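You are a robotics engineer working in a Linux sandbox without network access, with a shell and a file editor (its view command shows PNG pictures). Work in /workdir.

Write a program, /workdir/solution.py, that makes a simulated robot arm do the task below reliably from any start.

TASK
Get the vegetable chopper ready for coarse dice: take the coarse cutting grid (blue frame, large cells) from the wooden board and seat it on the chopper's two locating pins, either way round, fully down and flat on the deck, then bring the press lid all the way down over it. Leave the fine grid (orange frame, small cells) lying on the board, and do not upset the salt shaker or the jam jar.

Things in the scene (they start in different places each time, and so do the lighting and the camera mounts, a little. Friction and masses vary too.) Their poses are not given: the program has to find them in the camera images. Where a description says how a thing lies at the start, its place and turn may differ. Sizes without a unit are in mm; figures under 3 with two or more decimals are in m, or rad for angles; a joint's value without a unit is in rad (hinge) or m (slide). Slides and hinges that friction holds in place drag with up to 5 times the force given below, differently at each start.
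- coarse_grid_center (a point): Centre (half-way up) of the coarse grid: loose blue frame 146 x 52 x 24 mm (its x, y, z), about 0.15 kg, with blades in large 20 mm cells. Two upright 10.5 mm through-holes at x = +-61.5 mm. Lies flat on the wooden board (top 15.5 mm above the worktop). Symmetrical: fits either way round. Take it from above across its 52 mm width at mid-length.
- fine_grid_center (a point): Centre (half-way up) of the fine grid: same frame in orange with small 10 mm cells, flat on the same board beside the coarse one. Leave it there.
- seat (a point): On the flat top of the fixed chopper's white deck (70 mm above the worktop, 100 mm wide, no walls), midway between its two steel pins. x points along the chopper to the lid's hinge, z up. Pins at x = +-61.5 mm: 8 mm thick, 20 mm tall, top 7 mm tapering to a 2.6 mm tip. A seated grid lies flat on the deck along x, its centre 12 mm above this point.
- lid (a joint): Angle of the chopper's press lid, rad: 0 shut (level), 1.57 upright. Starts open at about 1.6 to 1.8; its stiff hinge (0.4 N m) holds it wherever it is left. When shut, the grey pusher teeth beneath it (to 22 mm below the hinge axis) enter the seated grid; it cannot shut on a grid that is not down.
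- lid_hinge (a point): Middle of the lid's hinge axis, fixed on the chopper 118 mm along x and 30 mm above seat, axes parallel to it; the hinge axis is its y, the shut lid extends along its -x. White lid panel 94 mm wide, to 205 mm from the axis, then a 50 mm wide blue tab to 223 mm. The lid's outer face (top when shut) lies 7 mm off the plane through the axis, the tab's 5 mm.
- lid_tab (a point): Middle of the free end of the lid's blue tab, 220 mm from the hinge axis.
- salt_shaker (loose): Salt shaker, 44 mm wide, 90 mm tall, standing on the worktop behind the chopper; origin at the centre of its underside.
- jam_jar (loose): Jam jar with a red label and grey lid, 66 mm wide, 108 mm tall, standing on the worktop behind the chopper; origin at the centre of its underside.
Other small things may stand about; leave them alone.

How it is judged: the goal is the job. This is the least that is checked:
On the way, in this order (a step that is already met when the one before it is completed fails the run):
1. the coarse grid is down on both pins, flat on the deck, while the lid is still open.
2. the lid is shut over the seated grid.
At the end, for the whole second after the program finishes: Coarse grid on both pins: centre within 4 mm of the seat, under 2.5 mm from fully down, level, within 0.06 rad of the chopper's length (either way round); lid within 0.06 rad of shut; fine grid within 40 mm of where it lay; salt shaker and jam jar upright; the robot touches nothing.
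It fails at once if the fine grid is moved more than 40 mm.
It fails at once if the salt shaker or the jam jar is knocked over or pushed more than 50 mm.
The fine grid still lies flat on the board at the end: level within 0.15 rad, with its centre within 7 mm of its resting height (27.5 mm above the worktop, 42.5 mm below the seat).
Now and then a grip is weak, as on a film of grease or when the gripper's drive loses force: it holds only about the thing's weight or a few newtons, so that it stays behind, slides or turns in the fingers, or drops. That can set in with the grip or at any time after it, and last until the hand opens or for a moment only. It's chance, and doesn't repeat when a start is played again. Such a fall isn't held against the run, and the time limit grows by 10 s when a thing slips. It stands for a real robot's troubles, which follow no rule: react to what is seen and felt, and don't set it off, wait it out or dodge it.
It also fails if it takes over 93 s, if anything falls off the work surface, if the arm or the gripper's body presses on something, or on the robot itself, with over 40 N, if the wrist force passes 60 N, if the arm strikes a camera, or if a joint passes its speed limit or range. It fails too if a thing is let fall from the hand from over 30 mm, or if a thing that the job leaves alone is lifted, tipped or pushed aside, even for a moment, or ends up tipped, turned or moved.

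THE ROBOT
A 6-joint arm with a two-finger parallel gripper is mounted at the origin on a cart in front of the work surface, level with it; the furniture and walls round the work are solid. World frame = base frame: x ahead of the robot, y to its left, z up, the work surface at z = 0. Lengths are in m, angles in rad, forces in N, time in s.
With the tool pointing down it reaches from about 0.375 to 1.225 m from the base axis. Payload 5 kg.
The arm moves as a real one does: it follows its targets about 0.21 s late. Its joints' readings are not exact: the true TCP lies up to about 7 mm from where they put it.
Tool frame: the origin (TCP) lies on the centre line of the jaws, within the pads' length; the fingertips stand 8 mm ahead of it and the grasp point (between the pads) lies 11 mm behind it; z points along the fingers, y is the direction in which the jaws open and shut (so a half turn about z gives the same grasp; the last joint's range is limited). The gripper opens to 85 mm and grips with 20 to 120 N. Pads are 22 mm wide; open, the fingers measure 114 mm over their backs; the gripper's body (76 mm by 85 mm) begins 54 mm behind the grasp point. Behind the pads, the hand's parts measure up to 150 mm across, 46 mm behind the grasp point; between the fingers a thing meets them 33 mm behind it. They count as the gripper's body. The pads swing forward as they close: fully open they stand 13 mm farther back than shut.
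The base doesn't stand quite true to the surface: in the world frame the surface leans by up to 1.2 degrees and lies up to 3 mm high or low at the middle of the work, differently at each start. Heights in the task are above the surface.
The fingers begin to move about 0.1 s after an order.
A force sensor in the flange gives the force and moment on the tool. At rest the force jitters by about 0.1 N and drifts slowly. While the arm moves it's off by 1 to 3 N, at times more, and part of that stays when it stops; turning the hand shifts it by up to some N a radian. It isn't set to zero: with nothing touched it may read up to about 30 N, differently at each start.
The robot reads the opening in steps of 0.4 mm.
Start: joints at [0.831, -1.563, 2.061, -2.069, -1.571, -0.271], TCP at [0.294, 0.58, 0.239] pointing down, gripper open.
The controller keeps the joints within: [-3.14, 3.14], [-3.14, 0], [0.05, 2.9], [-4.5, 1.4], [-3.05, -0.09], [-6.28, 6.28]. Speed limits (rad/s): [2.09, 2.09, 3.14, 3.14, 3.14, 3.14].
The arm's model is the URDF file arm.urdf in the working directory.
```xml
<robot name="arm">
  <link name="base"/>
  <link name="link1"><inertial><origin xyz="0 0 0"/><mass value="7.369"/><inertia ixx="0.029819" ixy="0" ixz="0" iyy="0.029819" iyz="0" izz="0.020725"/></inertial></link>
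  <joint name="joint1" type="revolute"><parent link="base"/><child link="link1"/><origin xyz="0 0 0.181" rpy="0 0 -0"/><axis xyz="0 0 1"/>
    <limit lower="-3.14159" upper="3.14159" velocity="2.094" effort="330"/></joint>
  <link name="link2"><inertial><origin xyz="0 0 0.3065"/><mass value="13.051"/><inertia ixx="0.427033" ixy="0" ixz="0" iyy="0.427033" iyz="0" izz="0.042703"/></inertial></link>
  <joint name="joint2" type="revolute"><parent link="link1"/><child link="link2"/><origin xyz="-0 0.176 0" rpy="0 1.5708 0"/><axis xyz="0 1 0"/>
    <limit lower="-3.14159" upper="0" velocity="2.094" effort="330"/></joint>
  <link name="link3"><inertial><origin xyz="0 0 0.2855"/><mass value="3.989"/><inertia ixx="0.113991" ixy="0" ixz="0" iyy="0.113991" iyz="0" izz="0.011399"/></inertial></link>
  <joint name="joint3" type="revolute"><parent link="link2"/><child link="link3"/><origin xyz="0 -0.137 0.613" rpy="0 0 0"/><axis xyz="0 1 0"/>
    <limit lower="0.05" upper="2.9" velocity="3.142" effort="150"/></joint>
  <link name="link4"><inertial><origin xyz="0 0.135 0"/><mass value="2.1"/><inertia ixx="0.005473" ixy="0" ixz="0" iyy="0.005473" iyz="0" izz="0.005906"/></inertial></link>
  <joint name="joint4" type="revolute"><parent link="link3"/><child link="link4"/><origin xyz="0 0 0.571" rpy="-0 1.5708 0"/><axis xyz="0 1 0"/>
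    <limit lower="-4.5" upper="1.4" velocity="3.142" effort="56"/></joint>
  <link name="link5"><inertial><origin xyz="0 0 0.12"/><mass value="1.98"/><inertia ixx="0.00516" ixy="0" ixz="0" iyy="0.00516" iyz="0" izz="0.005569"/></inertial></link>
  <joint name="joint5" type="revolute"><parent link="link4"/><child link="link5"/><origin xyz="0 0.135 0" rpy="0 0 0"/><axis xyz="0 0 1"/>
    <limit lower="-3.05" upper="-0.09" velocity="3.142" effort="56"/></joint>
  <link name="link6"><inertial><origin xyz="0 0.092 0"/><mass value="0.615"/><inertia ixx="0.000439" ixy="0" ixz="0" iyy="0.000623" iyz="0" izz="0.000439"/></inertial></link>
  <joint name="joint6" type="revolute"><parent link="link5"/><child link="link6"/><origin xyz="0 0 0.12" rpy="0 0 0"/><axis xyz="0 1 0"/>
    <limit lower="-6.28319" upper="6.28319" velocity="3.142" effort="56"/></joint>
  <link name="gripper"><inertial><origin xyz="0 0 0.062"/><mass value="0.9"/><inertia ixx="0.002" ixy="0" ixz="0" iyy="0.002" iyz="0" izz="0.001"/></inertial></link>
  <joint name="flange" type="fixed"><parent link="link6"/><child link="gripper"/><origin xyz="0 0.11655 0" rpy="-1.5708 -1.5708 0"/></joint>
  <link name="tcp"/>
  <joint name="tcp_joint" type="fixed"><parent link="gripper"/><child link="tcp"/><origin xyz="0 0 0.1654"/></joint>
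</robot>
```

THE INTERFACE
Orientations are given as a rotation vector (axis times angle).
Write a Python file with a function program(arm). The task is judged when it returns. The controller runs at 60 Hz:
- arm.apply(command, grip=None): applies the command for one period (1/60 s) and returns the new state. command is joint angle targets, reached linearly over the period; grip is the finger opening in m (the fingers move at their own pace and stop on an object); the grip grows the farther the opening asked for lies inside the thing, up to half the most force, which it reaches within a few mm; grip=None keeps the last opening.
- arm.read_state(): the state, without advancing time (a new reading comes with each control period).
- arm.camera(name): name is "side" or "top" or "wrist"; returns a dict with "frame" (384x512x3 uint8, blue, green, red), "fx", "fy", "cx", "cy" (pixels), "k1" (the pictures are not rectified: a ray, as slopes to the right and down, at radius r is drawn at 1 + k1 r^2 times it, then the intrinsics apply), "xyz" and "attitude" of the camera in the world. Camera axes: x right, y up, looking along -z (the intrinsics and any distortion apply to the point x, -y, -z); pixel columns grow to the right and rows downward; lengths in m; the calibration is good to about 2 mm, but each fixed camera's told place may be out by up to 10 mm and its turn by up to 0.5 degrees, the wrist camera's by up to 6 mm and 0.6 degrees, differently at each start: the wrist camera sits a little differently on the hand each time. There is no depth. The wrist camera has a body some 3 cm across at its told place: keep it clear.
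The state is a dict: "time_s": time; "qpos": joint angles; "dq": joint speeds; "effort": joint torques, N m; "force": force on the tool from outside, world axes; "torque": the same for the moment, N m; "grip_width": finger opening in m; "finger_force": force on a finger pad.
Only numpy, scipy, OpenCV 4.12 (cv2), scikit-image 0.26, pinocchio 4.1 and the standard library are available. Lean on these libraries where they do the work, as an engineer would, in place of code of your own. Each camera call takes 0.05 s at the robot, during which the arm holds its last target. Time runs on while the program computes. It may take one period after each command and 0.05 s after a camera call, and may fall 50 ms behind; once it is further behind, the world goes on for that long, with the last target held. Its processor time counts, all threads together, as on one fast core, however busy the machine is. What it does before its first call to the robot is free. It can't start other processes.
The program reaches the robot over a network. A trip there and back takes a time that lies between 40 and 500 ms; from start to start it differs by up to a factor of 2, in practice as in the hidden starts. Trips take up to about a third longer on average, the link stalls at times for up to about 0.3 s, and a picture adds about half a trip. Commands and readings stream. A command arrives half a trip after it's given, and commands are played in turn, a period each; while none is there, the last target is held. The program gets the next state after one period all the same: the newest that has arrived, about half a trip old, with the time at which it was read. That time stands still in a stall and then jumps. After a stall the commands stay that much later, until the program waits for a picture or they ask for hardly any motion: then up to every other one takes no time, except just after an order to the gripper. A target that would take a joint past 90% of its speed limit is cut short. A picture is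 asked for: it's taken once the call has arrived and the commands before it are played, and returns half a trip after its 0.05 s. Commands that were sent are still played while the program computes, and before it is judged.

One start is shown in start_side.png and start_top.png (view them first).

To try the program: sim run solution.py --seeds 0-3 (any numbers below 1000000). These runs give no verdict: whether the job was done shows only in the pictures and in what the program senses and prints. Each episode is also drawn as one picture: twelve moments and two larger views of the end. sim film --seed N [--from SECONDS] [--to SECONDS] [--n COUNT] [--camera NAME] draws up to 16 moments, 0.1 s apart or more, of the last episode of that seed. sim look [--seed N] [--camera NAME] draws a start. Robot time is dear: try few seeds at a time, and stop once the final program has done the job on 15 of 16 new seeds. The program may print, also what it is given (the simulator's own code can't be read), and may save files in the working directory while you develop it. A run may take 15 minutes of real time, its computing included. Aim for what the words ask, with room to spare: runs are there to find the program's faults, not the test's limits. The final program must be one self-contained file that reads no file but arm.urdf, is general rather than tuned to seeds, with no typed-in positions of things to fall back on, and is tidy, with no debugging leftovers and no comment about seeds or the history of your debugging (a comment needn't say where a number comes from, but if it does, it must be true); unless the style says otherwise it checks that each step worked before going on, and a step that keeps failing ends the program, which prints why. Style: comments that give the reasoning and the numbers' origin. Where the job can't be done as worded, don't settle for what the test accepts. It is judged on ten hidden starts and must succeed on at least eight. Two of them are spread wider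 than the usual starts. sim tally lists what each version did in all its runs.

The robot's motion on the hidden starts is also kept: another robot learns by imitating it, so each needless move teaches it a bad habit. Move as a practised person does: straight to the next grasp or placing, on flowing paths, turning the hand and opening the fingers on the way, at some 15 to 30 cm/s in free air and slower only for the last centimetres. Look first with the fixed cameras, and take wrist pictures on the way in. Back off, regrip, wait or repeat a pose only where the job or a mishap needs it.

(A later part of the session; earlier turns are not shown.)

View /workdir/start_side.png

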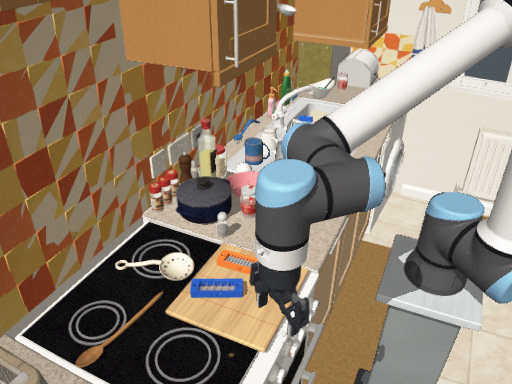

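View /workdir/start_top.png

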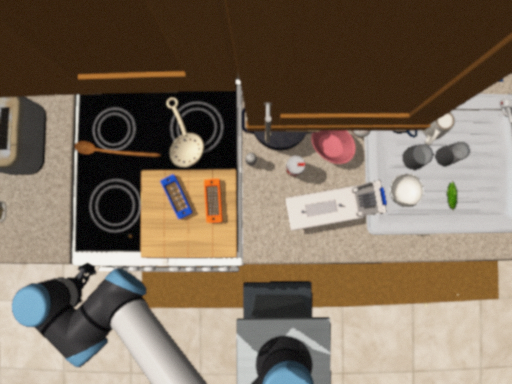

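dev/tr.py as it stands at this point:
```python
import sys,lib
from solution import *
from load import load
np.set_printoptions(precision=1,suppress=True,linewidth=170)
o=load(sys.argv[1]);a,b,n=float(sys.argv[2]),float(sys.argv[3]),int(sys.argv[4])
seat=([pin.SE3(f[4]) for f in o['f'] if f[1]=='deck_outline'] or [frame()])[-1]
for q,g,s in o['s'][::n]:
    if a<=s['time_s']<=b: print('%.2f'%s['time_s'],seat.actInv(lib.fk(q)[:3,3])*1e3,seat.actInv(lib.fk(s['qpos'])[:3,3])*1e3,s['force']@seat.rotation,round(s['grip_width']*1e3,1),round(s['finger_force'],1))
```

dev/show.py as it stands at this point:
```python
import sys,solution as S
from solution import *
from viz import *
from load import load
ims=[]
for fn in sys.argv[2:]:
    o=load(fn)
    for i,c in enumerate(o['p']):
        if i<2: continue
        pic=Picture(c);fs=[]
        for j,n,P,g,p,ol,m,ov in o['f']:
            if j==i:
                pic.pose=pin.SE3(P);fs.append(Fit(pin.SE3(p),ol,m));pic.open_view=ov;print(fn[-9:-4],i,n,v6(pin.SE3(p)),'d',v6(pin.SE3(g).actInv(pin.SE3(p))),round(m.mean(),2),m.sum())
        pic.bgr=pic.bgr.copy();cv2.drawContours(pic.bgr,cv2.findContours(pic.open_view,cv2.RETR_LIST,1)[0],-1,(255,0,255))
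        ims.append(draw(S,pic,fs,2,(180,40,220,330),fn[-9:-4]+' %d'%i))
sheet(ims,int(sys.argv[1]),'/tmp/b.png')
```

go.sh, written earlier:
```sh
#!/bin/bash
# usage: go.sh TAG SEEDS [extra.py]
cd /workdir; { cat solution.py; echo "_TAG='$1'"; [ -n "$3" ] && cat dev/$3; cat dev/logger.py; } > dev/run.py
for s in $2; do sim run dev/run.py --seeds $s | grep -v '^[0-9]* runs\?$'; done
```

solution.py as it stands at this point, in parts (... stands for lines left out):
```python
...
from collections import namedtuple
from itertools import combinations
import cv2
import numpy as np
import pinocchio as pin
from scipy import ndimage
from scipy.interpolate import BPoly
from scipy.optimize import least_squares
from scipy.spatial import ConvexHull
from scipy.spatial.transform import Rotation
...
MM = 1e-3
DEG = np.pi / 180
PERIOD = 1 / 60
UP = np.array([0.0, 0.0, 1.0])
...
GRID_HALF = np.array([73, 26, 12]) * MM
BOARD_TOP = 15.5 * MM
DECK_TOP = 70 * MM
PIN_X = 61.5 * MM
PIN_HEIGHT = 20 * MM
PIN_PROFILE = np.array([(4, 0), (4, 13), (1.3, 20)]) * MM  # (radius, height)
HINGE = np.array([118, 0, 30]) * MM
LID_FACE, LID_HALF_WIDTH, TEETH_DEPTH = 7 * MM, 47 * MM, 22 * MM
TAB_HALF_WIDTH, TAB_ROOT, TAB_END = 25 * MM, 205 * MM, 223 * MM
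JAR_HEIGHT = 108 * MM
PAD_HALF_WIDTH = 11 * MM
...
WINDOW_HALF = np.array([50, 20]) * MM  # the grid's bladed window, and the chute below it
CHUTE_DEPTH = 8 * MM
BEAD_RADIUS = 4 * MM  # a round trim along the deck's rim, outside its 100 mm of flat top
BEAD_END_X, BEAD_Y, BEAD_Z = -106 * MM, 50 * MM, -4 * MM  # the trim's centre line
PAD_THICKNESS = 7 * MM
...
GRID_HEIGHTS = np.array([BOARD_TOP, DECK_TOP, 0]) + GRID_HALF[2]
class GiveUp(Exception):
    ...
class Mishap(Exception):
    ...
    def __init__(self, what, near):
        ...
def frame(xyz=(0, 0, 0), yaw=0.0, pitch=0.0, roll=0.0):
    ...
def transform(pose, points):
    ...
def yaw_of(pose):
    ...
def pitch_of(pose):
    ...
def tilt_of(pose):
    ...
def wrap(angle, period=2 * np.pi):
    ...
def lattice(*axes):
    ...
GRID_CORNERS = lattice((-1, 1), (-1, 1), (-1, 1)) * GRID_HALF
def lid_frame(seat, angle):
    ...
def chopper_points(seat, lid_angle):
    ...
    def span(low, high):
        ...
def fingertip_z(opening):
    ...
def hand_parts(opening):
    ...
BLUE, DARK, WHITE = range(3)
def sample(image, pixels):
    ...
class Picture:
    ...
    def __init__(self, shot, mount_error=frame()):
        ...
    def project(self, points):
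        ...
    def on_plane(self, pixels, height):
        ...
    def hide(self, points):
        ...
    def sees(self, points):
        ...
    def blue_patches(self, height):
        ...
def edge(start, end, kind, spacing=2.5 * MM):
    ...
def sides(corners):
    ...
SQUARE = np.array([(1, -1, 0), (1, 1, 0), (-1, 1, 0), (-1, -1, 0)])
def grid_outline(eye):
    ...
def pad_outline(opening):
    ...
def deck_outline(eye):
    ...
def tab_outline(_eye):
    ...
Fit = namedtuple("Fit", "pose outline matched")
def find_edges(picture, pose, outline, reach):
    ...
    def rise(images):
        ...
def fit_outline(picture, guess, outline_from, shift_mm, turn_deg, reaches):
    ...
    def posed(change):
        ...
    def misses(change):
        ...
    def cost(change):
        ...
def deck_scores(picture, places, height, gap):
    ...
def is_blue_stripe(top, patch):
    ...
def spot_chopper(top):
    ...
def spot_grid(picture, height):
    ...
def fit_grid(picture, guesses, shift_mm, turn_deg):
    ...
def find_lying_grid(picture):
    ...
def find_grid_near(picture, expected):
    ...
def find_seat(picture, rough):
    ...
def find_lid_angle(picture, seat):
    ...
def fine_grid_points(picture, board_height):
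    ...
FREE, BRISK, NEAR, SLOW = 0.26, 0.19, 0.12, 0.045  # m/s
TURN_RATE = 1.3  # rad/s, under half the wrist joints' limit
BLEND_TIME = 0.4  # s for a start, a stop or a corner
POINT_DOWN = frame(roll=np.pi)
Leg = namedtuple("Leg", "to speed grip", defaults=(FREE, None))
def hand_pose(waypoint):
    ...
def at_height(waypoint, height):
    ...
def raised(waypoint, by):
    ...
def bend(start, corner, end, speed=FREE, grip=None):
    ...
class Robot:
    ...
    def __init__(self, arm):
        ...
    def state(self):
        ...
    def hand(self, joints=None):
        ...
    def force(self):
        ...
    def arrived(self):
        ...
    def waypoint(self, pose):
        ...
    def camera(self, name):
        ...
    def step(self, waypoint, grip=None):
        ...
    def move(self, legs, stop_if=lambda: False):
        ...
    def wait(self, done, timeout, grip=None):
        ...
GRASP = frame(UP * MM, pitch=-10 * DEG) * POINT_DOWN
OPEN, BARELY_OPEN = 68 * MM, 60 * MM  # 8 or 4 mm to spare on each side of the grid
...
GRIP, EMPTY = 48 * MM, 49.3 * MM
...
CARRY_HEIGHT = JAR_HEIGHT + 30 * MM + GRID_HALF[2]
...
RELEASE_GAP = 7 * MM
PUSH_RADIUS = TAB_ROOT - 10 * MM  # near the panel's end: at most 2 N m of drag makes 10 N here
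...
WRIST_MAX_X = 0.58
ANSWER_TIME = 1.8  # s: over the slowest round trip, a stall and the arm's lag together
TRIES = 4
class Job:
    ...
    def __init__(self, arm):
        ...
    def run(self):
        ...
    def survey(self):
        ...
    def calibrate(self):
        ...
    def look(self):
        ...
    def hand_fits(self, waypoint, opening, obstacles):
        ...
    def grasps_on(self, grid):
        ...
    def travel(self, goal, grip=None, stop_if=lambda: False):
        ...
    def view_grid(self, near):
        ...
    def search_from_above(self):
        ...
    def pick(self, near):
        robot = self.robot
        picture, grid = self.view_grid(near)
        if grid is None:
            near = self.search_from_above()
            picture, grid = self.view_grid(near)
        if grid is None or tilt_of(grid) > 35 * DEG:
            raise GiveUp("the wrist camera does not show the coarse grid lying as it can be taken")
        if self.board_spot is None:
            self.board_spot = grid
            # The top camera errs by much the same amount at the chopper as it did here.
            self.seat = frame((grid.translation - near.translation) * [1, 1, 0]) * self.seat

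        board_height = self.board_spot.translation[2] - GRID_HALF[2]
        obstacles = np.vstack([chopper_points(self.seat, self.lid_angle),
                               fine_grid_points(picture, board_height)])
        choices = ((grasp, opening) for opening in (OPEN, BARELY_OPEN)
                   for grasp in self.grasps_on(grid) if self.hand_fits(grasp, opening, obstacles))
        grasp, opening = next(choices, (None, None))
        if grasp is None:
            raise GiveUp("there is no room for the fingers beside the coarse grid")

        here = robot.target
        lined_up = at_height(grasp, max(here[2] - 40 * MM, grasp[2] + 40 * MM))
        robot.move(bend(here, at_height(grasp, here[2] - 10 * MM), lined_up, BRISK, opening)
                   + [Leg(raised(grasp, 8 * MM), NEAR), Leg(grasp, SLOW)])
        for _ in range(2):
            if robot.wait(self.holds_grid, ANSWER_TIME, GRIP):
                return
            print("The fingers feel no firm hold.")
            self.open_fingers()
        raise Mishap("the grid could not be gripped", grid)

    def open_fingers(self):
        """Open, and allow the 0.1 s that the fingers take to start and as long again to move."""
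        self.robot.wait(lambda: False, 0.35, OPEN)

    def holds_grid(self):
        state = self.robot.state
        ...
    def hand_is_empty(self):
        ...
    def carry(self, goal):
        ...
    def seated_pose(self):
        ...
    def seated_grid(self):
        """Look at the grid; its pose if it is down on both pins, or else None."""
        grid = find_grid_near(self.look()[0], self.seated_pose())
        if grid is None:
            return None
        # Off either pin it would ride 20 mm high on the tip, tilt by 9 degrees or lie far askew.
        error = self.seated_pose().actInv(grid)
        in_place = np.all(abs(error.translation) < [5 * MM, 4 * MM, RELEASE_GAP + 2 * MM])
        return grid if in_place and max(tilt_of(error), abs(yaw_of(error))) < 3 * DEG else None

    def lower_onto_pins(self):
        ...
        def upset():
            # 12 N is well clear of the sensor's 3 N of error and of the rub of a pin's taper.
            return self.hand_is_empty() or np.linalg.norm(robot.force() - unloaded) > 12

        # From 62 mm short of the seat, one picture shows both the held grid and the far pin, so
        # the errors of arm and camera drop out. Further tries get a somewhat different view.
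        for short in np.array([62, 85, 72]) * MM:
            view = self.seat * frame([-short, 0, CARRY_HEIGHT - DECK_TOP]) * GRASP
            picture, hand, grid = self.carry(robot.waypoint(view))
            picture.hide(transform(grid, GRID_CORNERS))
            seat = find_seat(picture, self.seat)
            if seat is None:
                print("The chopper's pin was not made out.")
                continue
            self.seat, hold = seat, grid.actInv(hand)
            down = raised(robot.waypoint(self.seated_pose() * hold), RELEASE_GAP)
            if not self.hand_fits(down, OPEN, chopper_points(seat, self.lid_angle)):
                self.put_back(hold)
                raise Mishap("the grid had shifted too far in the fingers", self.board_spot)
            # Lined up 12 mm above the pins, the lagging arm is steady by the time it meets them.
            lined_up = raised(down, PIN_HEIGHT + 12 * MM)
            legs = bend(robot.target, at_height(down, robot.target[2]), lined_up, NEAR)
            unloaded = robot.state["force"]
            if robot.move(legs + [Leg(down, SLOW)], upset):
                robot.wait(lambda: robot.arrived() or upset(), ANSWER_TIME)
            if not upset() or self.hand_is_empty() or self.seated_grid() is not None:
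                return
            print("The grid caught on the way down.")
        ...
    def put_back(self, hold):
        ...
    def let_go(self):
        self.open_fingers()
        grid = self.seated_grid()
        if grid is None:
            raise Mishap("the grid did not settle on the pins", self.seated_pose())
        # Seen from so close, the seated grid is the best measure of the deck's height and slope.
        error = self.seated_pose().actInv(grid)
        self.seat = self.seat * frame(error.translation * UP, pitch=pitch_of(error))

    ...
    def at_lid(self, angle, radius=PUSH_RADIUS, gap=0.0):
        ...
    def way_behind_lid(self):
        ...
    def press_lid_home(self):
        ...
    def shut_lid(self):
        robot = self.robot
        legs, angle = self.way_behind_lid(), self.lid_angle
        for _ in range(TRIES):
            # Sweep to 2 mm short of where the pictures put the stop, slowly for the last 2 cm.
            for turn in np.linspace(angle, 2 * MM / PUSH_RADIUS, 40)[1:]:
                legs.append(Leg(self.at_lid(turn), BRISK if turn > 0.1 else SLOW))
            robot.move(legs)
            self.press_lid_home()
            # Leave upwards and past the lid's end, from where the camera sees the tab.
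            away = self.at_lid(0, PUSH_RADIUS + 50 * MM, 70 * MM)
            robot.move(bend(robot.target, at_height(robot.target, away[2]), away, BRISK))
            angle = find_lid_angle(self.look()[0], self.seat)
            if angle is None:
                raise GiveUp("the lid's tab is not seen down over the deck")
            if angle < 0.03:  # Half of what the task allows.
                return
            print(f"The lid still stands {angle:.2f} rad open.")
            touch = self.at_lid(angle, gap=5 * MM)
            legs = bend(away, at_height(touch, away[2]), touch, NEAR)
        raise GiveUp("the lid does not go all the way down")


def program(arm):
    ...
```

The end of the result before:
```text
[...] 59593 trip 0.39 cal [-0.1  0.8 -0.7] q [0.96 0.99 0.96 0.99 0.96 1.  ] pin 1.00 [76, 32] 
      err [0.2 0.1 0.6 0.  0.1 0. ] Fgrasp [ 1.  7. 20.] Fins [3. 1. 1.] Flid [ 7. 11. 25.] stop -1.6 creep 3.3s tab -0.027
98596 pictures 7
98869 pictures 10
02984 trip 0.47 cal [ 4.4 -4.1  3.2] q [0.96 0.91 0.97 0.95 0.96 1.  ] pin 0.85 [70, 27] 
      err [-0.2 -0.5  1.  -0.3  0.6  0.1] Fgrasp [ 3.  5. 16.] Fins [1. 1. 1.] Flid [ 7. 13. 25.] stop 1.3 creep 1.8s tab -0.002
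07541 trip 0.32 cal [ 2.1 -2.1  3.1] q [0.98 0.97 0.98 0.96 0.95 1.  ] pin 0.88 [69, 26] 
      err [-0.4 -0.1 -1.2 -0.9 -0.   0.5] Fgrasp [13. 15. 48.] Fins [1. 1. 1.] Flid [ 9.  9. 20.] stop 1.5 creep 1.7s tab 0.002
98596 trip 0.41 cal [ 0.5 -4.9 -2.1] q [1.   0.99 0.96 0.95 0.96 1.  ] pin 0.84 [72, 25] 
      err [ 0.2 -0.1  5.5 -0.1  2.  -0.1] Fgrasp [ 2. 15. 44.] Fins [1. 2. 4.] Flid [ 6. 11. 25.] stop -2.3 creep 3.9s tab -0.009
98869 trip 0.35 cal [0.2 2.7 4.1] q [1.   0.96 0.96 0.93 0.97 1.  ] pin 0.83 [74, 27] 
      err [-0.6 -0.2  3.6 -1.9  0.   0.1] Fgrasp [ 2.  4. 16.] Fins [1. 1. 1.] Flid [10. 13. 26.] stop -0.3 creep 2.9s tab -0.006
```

```bash
cd /workdir/dev; python3 tr.py ../data/b_07541.pkl 4 8 1 | awk '$(NF-1)<67' | head -50; sim film --seed 28 --from 5.5 --to 17 --n 16
```

```text
4.69 [-366.1 -235.6  -43.4] [-366.1 -235.6  -42.2] [ -1.6 -12.2  16. ] 65.6 0.0
4.70 [-366.1 -235.6  -43.4] [-366.1 -235.6  -42.3] [ -1.6 -12.2  16. ] 64.6 0.0
4.71 [-366.1 -235.6  -43.4] [-366.1 -235.6  -42.4] [ -1.6 -12.4  16.2] 63.2 0.0
4.72 [-366.1 -235.6  -43.4] [-366.1 -235.6  -42.5] [ -1.4 -12.3  16.1] 61.1 0.0
4.74 [-366.1 -235.6  -43.4] [-366.1 -235.6  -42.6] [ -1.4 -12.3  16.3] 58.6 0.0
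4.76 [-366.1 -235.6  -43.4] [-366.1 -235.6  -42.7] [ -1.5 -12.1  16.2] 56.2 0.0
4.78 [-366.1 -235.6  -43.4] [-366.1 -235.6  -42.8] [ -1.4 -12.   16.1] 53.7 0.0
4.79 [-366.1 -235.6  -43.4] [-366.1 -235.6  -42.9] [ 10.9 -27.6  63.7] 51.6 35.7
4.83 [-366.1 -235.6  -43.4] [-366.5 -235.   -42.4] [  0.9 -16.   31.7] 50.9 60.5
4.84 [-366.1 -235.6  -43.4] [-366.5 -235.1  -42.5] [  1.5 -15.7  32.4] 50.9 60.4
4.84 [-366.1 -235.6  -43.3] [-366.5 -235.1  -42.5] [  1.5 -15.7  32.4] 50.9 60.4
4.84 [-366.1 -235.6  -43.3] [-366.5 -235.1  -42.5] [  1.5 -15.7  32.4] 50.9 60.4
4.86 [-366.1 -235.6  -43.2] [-366.6 -235.1  -42.5] [  1.6 -16.6  34.4] 50.9 60.7
4.88 [-366.1 -235.6  -43.1] [-366.6 -235.   -42.5] [  1.6 -16.8  34.9] 50.9 60.7
4.89 [-366.1 -235.6  -42.9] [-366.6 -235.   -42.5] [  1.8 -16.9  34.7] 50.9 60.7
4.91 [-366.1 -235.6  -42.5] [-366.6 -235.   -42.5] [  1.8 -17.1  35. ] 50.9 60.8
4.92 [-366.1 -235.6  -42.1] [-366.6 -235.   -42.5] [  1.7 -17.1  35.1] 50.9 60.8
4.95 [-366.1 -235.6  -41.5] [-366.6 -235.   -42.5] [  1.9 -17.   35.4] 50.9 60.8
4.97 [-366.1 -235.6  -40.7] [-366.6 -234.9  -42.5] [  1.8 -17.1  35.5] 50.9 60.8
5.01 [-366.1 -235.6  -39.8] [-366.6 -234.9  -42.5] [  2.  -17.1  35.9] 50.9 60.9
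5.03 [-366.1 -235.6  -38.7] [-366.6 -234.9  -42.5] [  2.3 -17.3  35.9] 50.9 60.9
5.03 [-366.1 -235.6  -37.5] [-366.6 -234.9  -42.5] [  2.3 -17.3  35.9] 50.9 60.9
5.03 [-366.1 -235.6  -36. ] [-366.6 -234.9  -42.5] [  2.2 -17.3  36. ] 50.9 60.9
5.05 [-366.1 -235.6  -34.5] [-366.6 -234.9  -42.5] [  2.2 -17.3  36.1] 50.9 60.9
5.07 [-366.1 -235.6  -32.7] [-366.7 -234.9  -42.5] [  2.1 -17.2  36.1] 50.9 60.9
5.11 [-366.1 -235.6  -30.8] [-366.7 -234.9  -42.6] [  2.4 -17.4  36.6] 50.9 61.0
5.12 [-366.1 -235.5  -28.6] [-366.7 -234.9  -42.5] [  2.4 -17.7  36.9] 50.9 61.0
5.14 [-366.1 -235.5  -26.3] [-366.6 -234.9  -42.5] [  2.5 -17.6  36.9] 50.9 61.0
5.16 [-366.  -235.5  -23.8] [-366.6 -234.9  -42.6] [  2.6 -17.6  37. ] 50.9 61.0
5.17 [-366.  -235.4  -21.2] [-366.7 -234.9  -42.5] [  2.5 -17.6  36.9] 50.9 61.0
5.18 [-365.9 -235.4  -18.3] [-366.6 -234.9  -42.5] [  2.5 -17.6  36.9] 50.9 61.0
5.20 [-365.8 -235.3  -15.2] [-366.6 -234.9  -42.5] [  2.3 -17.3  36.5] 50.9 61.0
5.22 [-365.6 -235.1  -12. ] [-366.7 -234.9  -42.5] [  1.8 -16.9  35.1] 50.9 60.9
5.24 [-365.4 -235.    -8.5] [-366.6 -234.9  -42.5] [  0.9 -15.8  33.3] 50.9 60.6
5.25 [-365.2 -234.8   -4.9] [-366.6 -234.9  -42.5] [  0.5 -15.4  31.9] 50.9 60.4
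5.25 [-364.8 -234.5   -1.2] [-366.6 -234.9  -42.5] [  0.5 -15.4  31.9] 50.9 60.4
5.27 [-364.4 -234.2    2.7] [-366.6 -234.9  -42.5] [ -1.2 -13.4  28.1] 50.9 60.0
5.28 [-363.9 -233.8    6.7] [-366.6 -235.   -42.4] [ -2.6 -11.7  24.3] 50.9 60.7
5.33 [-363.4 -233.4   10.8] [-366.5 -235.1  -42.3] [ -2.  -11.8  16.4] 50.5 62.0
5.34 [-362.7 -232.8   14.9] [-366.4 -235.2  -42.2] [ -1.5 -12.4  14.7] 50.5 62.2
5.34 [-361.9 -232.2   19. ] [-366.4 -235.2  -42.2] [ -1.5 -12.4  14.7] 50.5 62.2
5.34 [-361.  -231.5   23.1] [-366.4 -235.2  -42.2] [ -1.5 -12.4  14.7] 50.5 62.2
5.36 [-360.  -230.7   27.1] [-366.2 -235.4  -42.1] [ -1.3 -12.2  14.2] 50.5 62.2
5.38 [-358.8 -229.8   31.1] [-366.2 -235.5  -41.8] [ -1.3 -12.1  14.2] 50.5 62.3
5.42 [-357.5 -228.8   35. ] [-366.  -235.7  -40.3] [ -1.5 -12.4  14.2] 50.5 62.3
5.43 [-356.  -227.6   38.8] [-366.  -235.7  -40. ] [ -1.4 -12.4  14.1] 50.5 62.3
5.45 [-354.4 -226.4   42.5] [-366.  -235.7  -39.2] [ -1.5 -12.1  14.2] 50.5 62.3
5.47 [-352.7 -225.    46.1] [-366.  -235.8  -38.2] [ -1.5 -11.8  13.7] 50.5 62.3
5.48 [-350.8 -223.5   49.5] [-366.  -235.7  -37.1] [ -1.1 -11.6  14.3] 50.5 62.3
5.50 [-348.7 -221.9   52.7] [-366.  -235.7  -35.9] [ -1.3 -11.4  13.9] 50.5 62.3
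picture: /workdir/dev/pics/part_0_28.png
Exception ignored on flushing sys.stdout:
BrokenPipeError: [Errno 32] Broken pipe
```

```bash
cd /workdir; python3 - <<'E'
s=open('solution.py').read()
def rep(a,b):
    global s
    assert s.count(a)==1,(s.count(a),a); s=s.replace(a,b)
rep("            if robot.wait(self.holds_grid, ANSWER_TIME, GRIP):\n","            if self.close_fingers():\n")
rep('''    def open_fingers(self):''','''    def close_fingers(self):
        """Grip, and tell whether a firm hold is felt.

        The pads swing down as they shut; at full speed they would bang the grid on the board.
        """
        for opening in np.linspace(2 * GRID_HALF[1] + 6 * MM, GRIP, round(0.4 / PERIOD)):
            self.robot.step(self.robot.target, opening)
        return self.robot.wait(self.holds_grid, ANSWER_TIME)

    def open_fingers(self):''')
rep("max(tilt_of(error), abs(yaw_of(error))) < 3 * DEG","max(tilt_of(error), abs(yaw_of(error))) < 4.5 * DEG")
rep('''            return self.hand_is_empty() or np.linalg.norm(robot.force() - unloaded) > 12
''','''            caught = np.linalg.norm(robot.force() - before["force"]) > 12
            loosened = robot.state["finger_force"] < before["finger_force"] - 20
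            return caught or loosened or self.hand_is_empty()
''')
rep('''            unloaded = robot.state["force"]
''','''            before = robot.state
''')
rep("The grid caught on the way down.","The grid caught or came loose on the way down.")
rep('''        # Seen from so close, the seated grid is the best measure of the deck's height and slope.
''','''        # Seen from so close, the seated grid is the best measure of the deck's height. Its slope
        # is about as uncertain as the worktop's lean is large, so half of it is believed.
''')
rep("pitch=pitch_of(error))","pitch=pitch_of(error) / 2)")
rep("Sweep to 2 mm short","Sweep to 2.5 mm short");rep("2 * MM / PUSH_RADIUS","2.5 * MM / PUSH_RADIUS")
open('solution.py','w').write(s)
E
cd dev; cat > f_stay.py <<'E'
# fault: the grid stays behind on the first lift
_step=Robot.step; _F={'n':0}
def _s(self,w,grip=None):
    if _F['n']==0 and self.state['finger_force']>15: _F.update(n=1,z=w[2])
    if _F['n']==1:
        grip=.055
        if w[2]>_F['z']+.025: grip=GRIP;_F['n']=2
    _step(self,w,grip)
Robot.step=_s
E
cat > f_drop.py <<'E'
# fault: the grip goes slack part-way along the first carry
_step=Robot.step; _F={'n':0}
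def _s(self,w,grip=None):
    if _F['n']==0 and self.state['finger_force']>15 and w[1]<.03: _F['n']=1
    if 0<_F['n']<22:
        _F['n']+=1; grip=.0535 if _F['n']<22 else GRIP
    _step(self,w,grip)
Robot.step=_s
E
cat > f_turn.py <<'E'
# fault: the first grasp is made 28 degrees off, as if the grid had pivoted in the fingers
_g=Job.grasps_on; _F={'n':0}
def _gg(self,grid):
    _F['n']+=1
    return _g(self,grid*frame([0,0,.002],pitch=28*DEG) if False else grid) if _F['n']!=2 else [w+np.r_[0,0,.002,0,28*DEG,0] for w in _g(self,grid)]
Job.grasps_on=_gg
E
./go.sh f 13 f_stay.py; ./go.sh f 4 f_drop.py; ./go.sh f 17 f_turn.py
```

View /workdir/dev/pics/part_0_28.png

```text
seed 13: ran (34.7 s, 0.12 s of it while the program computed)
  peaks (forces smoothed over 0.04 s; joint_speed as a share of its limit): {'wrist_N': 27.58, 'joint_speed': 0.26}
  printed:
    LOG data/f_96023.pkl
    Mishap: the grid slipped from the fingers.
    Mishap: the grid slipped from the fingers.
    Done: the coarse grid is seated and the lid is shut.
seed 13 drawn, picture: /workdir/pics/film_16_13.png
seed 4: ran (36.68 s, 0.36 s of it while the program computed)
  peaks (forces smoothed over 0.04 s; joint_speed as a share of its limit): {'wrist_N': 27.8, 'joint_speed': 0.41}
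  printed:
    LOG data/f_61320.pkl
    Mishap: the grid slipped from the fingers.
    Done: the coarse grid is seated and the lid is shut.
seed 4 drawn, picture: /workdir/pics/film_17_4.png
seed 17: ran (31.56 s, 0.67 s of it while the program computed)
  peaks (forces smoothed over 0.04 s; joint_speed as a share of its limit): {'wrist_N': 22.14, 'joint_speed': 0.41}
  printed:
    LOG data/f_38693.pkl
    Mishap: the grid had shifted too far in the fingers.
    Done: the coarse grid is seated and the lid is shut.
seed 17 drawn, picture: /workdir/pics/film_18_17.png
```

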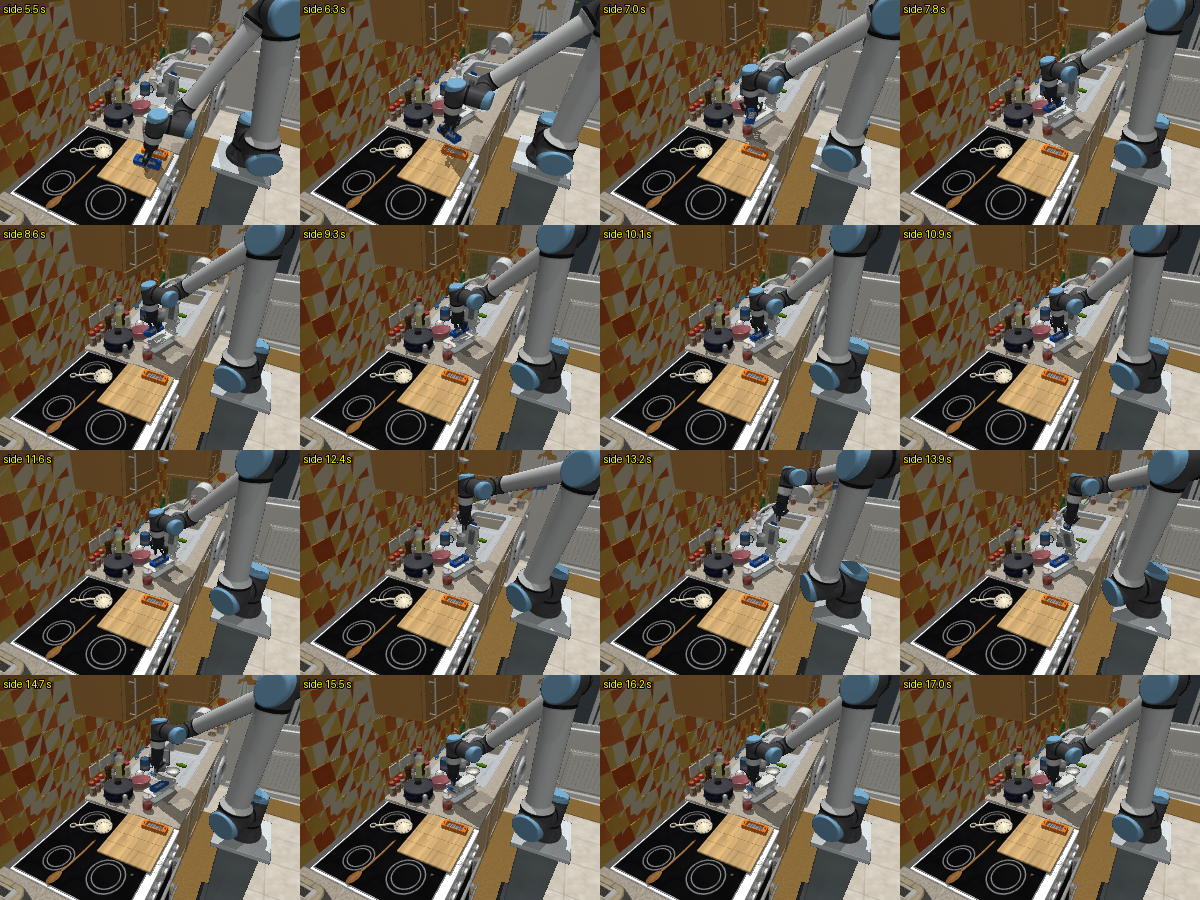

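```bash
cd /workdir/dev; python3 tr.py ../data/f_96023.pkl 9.5 15 6; python3 show.py 6 ../data/f_96023.pkl ../data/f_61320.pkl; python3 -c "
import cv2;f=cv2.imread('/tmp/b.png');cv2.imwrite('/tmp/b.png',cv2.resize(f,None,fx=.5,fy=.5,interpolation=cv2.INTER_AREA))"
```

View /tmp/b.png

View /workdir/pics/film_17_4.png

```text
9.53 [-371.    64.6   52.1] [-374.6   66.9  100.1] [-25.7   2.4   6.4] 68.1 0.0
9.62 [-371.    64.6   39.7] [-374.5   66.9  100. ] [-25.9   2.4   6.8] 68.1 0.0
9.72 [-371.    64.6   27.7] [-374.2   66.8   98.4] [-25.9   2.9   7.6] 68.1 0.0
9.83 [-371.    64.7   15.7] [-373.3   66.3   90.7] [-26.4   2.8   7.3] 68.1 0.0
9.93 [-371.    64.7    3.7] [-372.4   65.7   80.7] [-25.9   2.3   7.5] 68.1 0.0
10.00 [-371.    64.7   -8.3] [-371.9   65.4   70.8] [-26.3   2.3   6.7] 68.1 0.0
10.12 [-371.    64.8  -20.2] [-371.3   65.    54.8] [-26.2   2.5   6.8] 68.1 0.0
10.22 [-370.9   64.8  -30.3] [-371.1   64.9   43.4] [-27.1   2.9   6.4] 68.1 0.0
10.32 [-370.9   64.8  -36.8] [-371.1   64.9   31.7] [-25.8   1.6   6.9] 68.1 0.0
10.43 [-370.9   64.8  -39.9] [-371.    65.    18.9] [-25.9   2.4   6.6] 68.1 0.0
10.53 [-370.9   64.8  -40.9] [-371.    64.9    7.9] [-25.8   2.    7.5] 68.1 0.0
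10.63 [-370.9   64.8  -40.9] [-371.   65.   -5.] [-25.4   2.9   6.6] 68.1 0.0
10.72 [-370.9   64.8  -40.9] [-371.    65.   -15.5] [-26.5   2.5   6.3] 68.1 0.0
10.82 [-370.9   64.8  -40.9] [-371.    64.9  -25.5] [-26.3   2.7   6.2] 68.1 0.0
10.88 [-370.9   64.8  -40.9] [-370.9   64.8  -30.1] [-26.2   2.4   6.2] 68.1 0.0
11.02 [-370.9   64.8  -40.9] [-370.9   64.8  -36.9] [-26.2   2.3   6. ] 68.1 0.0
11.13 [-370.9   64.8  -40.9] [-370.9   64.7  -39.5] [-26.    2.5   6.2] 65.6 0.0
11.22 [-370.9   64.8  -40.9] [-370.9   64.7  -40.3] [-26.1   2.5   6.7] 56.2 0.0
11.32 [-370.9   64.8  -40.9] [-370.9   64.8  -40.7] [-26.3   2.5   6.6] 54.4 0.0
11.42 [-370.9   64.8  -40.9] [-370.9   64.9  -40.8] [-25.7  -2.   18.2] 51.9 7.7
11.53 [-370.9   64.8  -40.8] [-371.    65.3  -40.4] [-26.6  -1.5  18.1] 50.5 60.3
11.63 [-370.9   64.8  -38.3] [-371.    65.3  -40.4] [-26.4   3.   11.1] 50.5 62.5
11.68 [-370.9   64.8  -30.2] [-371.    65.3  -40.5] [-26.    1.6  12.8] 50.5 62.8
11.82 [-370.6   64.7  -15.8] [-371.    65.   -40.8] [-26.3   3.    7.1] 51.9 6.2
11.92 [-368.8   64.2    5.2] [-371.    64.9  -40.8] [-26.2   2.9   7.1] 51.9 6.0
12.03 [-363.2   63.    29.6] [-371.    65.   -40.8] [-26.3   3.1   6.7] 51.9 5.9
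12.10 [-351.8   60.5   51.9] [-370.9   64.9  -40.7] [-26.1   2.9   6. ] 51.9 5.4
12.23 [-333.7   56.7   68.5] [-370.9   64.7  -37.9] [-26.5   2.8   5.6] 51.9 4.7
12.31 [-310.9   51.8   77.7] [-370.9   64.6  -33.4] [-26.8   2.3   5.6] 51.9 5.1
12.43 [-285.9   46.5   80.7] [-370.5   64.6  -20.4] [-26.5   2.5   5.3] 48.4 0.0
12.52 [-264.    41.9   81.1] [-369.    64.5   -4.6] [-26.5   2.8   5.6] 48.1 0.0
12.62 [-254.5   39.9   81.2] [-364.8   63.9   16.4] [-26.9   2.5   6. ] 48.1 0.0
12.72 [-254.2   39.8   81.3] [-354.8   62.1   39.6] [-27.9   2.4   7. ] 48.1 0.0
12.83 [-254.2   39.8   83.8] [-338.4   58.8   58.8] [-27.4   3.6   7. ] 48.1 0.0
12.92 [-255.6   40.1   91. ] [-321.9   55.3   68.9] [-26.8   3.1   7. ] 48.1 0.0
13.03 [-265.3   42.1   97.9] [-295.7   49.6   76.7] [-25.2   2.9   7.7] 48.1 0.0
13.13 [-286.2   46.5  100.1] [-275.9   45.3   79.5] [-24.3   3.4   7. ] 48.1 0.0
13.23 [-311.4   51.8  100.2] [-263.7   42.3   80.5] [-24.8   3.2   6.9] 52.7 0.0
13.31 [-336.7   57.1  100.1] [-259.1   41.    81. ] [-25.7   3.7   6.6] 63.5 0.0
13.43 [-358.3   61.7  100.1] [-256.    40.1   83.6] [-25.4   3.4   5.7] 68.1 0.0
13.51 [-368.9   63.9  100.1] [-256.5   40.2   87.7] [-24.4   2.9   6.2] 68.1 0.0
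13.51 [-370.7   64.3  100.1] [-256.5   40.2   87.7] [-24.4   2.9   6.2] 68.1 0.0
13.70 [-370.7   64.3  100.1] [-275.3   44.6   96.9] [-25.    3.4   7.4] 68.1 0.0
13.82 [-370.7   64.3  100.1] [-300.5   50.2   99.2] [-25.3   3.3   6.4] 68.1 0.0
14.59 [-370.7   64.3  100.1] [-370.1   64.2  100.2] [-25.9   2.8   5.9] 68.1 0.0
14.71 [-370.6   64.2   99.4] [-370.5   64.3  100.1] [-25.6   2.6   6. ] 68.1 0.0
14.80 [-369.7   63.6   92.9] [-370.6   64.3  100.2] [-25.6   2.5   6. ] 68.1 0.0
14.90 [-368.6   62.8   78.2] [-370.7   64.3  100.1] [-25.7   2.4   6.2] 68.1 0.0
14.97 [-368.    62.5   61.5] [-370.7   64.4  100.2] [-25.6   2.5   6.3] 68.1 0.0
96023 2 grid_outline [525.64 276.21  28.33   0.85  -1.19 148.29] d [ 4.64 -0.85  0.83  0.85 -1.19 -0.07] 0.95 213
96023 3 grid_outline [523.31 272.44  27.95   0.85  -0.54 148.66] d [-1.09 -0.12  0.45  0.85 -0.54 -0.08] 0.99 243
96023 4 grid_outline [521.4  269.16  28.4    0.54  -0.22 149.08] d [-1.1  -0.2   0.9   0.54 -0.22  0.15] 0.99 243
96023 5 grid_outline [482.97 -40.18 148.56  -1.09   0.4  -87.24] d [ 0.46 -0.48 -1.31 -1.07  0.39 -0.41] 0.95 123
96023 5 deck_outline [ 488.96 -102.56   69.72   -0.14    0.04  -85.34] d [ 0.01  1.14 -0.28 -0.14  0.04  0.05] 0.92 135
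96023 6 grid_outline [ 489.2  -102.03   81.33   -1.74   -0.3   -85.14] d [-0.51  0.25 -0.4  -1.6  -0.34  0.2 ] 0.95 161
96023 7 tab_outline [ 499.31 -220.71   99.59   -0.13    0.21  -85.28] d [0.67 0.65 0.   0.   0.34 0.06] 1.0 68
61320 2 grid_outline [451.16 395.24  29.19  -0.51   2.31  42.95] d [-12.11   0.5    1.69  -0.51   2.31   0.32] 0.99 209
61320 3 grid_outline [ 538.43  -63.16  150.05   -0.      0.01 -106.37] d [-0.  0.  0.  0. -0. -0.] 0.0 0
61320 3 grid_outline [ 538.43  -63.16  150.05   -0.    -14.99 -106.37] d [ 0.  0.  0.  0. -0. -0.] 0.0 0
61320 3 grid_outline [ 538.43  -63.16  150.05   -0.     15.01 -106.37] d [-0.  0.  0.  0.  0.  0.] 0.0 0
61320 3 grid_outline [ 538.43  -63.16  150.05   -0.    -29.99 -106.37] d [ 0.  0.  0.  0. -0. -0.] 0.0 0
61320 3 grid_outline [ 538.32  -63.3   150.35   -0.     29.73 -106.38] d [-0.   -0.06  0.34  0.   -0.28 -0.01] 0.01 1
61320 3 grid_outline [ 538.43  -63.16  150.05   -0.    -44.99 -106.37] d [ 0.  0.  0.  0. -0. -0.] 0.0 0
61320 3 grid_outline [ 536.44  -66.44  154.97   -0.08   40.02 -106.5 ] d [-0.86 -0.98  6.1   0.01 -4.98 -0.1 ] 0.01 1
61320 3 grid_outline [ 541.81  -51.64  150.05   -0.      0.01 -106.37] d [-0.  0.  0.  0. -0. -0.] 0.0 0
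61320 3 grid_outline [ 541.81  -51.64  150.05   -0.    -14.99 -106.37] d [ 0.  0.  0.  0. -0. -0.] 0.0 0
61320 3 grid_outline [ 541.81  -51.64  150.05   -0.     15.01 -106.37] d [-0.  0.  0.  0.  0.  0.] 0.0 0
61320 3 grid_outline [ 541.81  -51.64  150.05   -0.    -29.99 -106.37] d [ 0.  0.  0.  0. -0. -0.] 0.0 0
61320 3 grid_outline [ 541.01  -52.61  152.45   -0.03   27.26 -106.44] d [-0.2  -0.5   2.66  0.01 -2.75 -0.06] 0.01 1
61320 3 grid_outline [ 541.81  -51.64  150.05   -0.    -44.99 -106.37] d [ 0.  0.  0.  0. -0. -0.] 0.0 0
61320 3 grid_outline [ 541.81  -51.64  150.05   -0.     45.01 -106.37] d [-0.  0.  0.  0.  0.  0.] 0.0 0
61320 3 grid_outline [ 535.05  -74.67  150.05   -0.      0.01 -106.37] d [-0.  0.  0.  0. -0. -0.] 0.0 0
61320 3 grid_outline [ 535.05  -74.67  150.05   -0.    -14.99 -106.37] d [ 0.  0.  0.  0. -0. -0.] 0.0 0
61320 3 grid_outline [ 535.05  -74.67  150.05   -0.     15.01 -106.37] d [-0.  0.  0.  0.  0.  0.] 0.0 0
61320 3 grid_outline [ 535.05  -74.67  150.05   -0.    -29.99 -106.37] d [ 0.  0.  0.  0. -0. -0.] 0.0 0
61320 3 grid_outline [ 535.86  -73.49  147.92    0.02   31.62 -106.33] d [-0.11  0.45 -2.52 -0.    1.61  0.04] 0.01 1
61320 3 grid_outline [ 535.05  -74.67  150.05   -0.    -44.99 -106.37] d [ 0.  0.  0.  0. -0. -0.] 0.0 0
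61320 3 grid_outline [ 534.32  -76.    151.63   -0.02   43.72 -106.41] d [-0.08 -0.33  2.16  0.   -1.28 -0.02] 0.01 1
61320 6 grid_outline [522.83  67.17  13.46   1.44  -1.29 115.29] d [  0.69   0.62 -14.04   1.44  -1.29  -0.04] 1.0 246
61320 7 grid_outline [ 539.25  -59.37  148.44    0.24   12.97 -104.76] d [-3.44 -0.07 -1.42  0.28 12.95  1.49] 0.97 114
61320 7 deck_outline [ 530.34 -124.24   70.85   -0.12    0.04 -105.73] d [ 0.66 -0.2   0.85 -0.12  0.04  1.04] 0.92 138
61320 8 grid_outline [ 530.73 -123.64   86.21   -0.79    2.15 -105.3 ] d [-0.69  0.19  3.35 -0.68  2.11  0.43] 0.96 135
61320 9 tab_outline [ 499.27 -237.6   101.96   -0.12    0.4  -105.79] d [-1.01  0.77 -0.   -0.   -0.7  -0.06] 1.0 68
```

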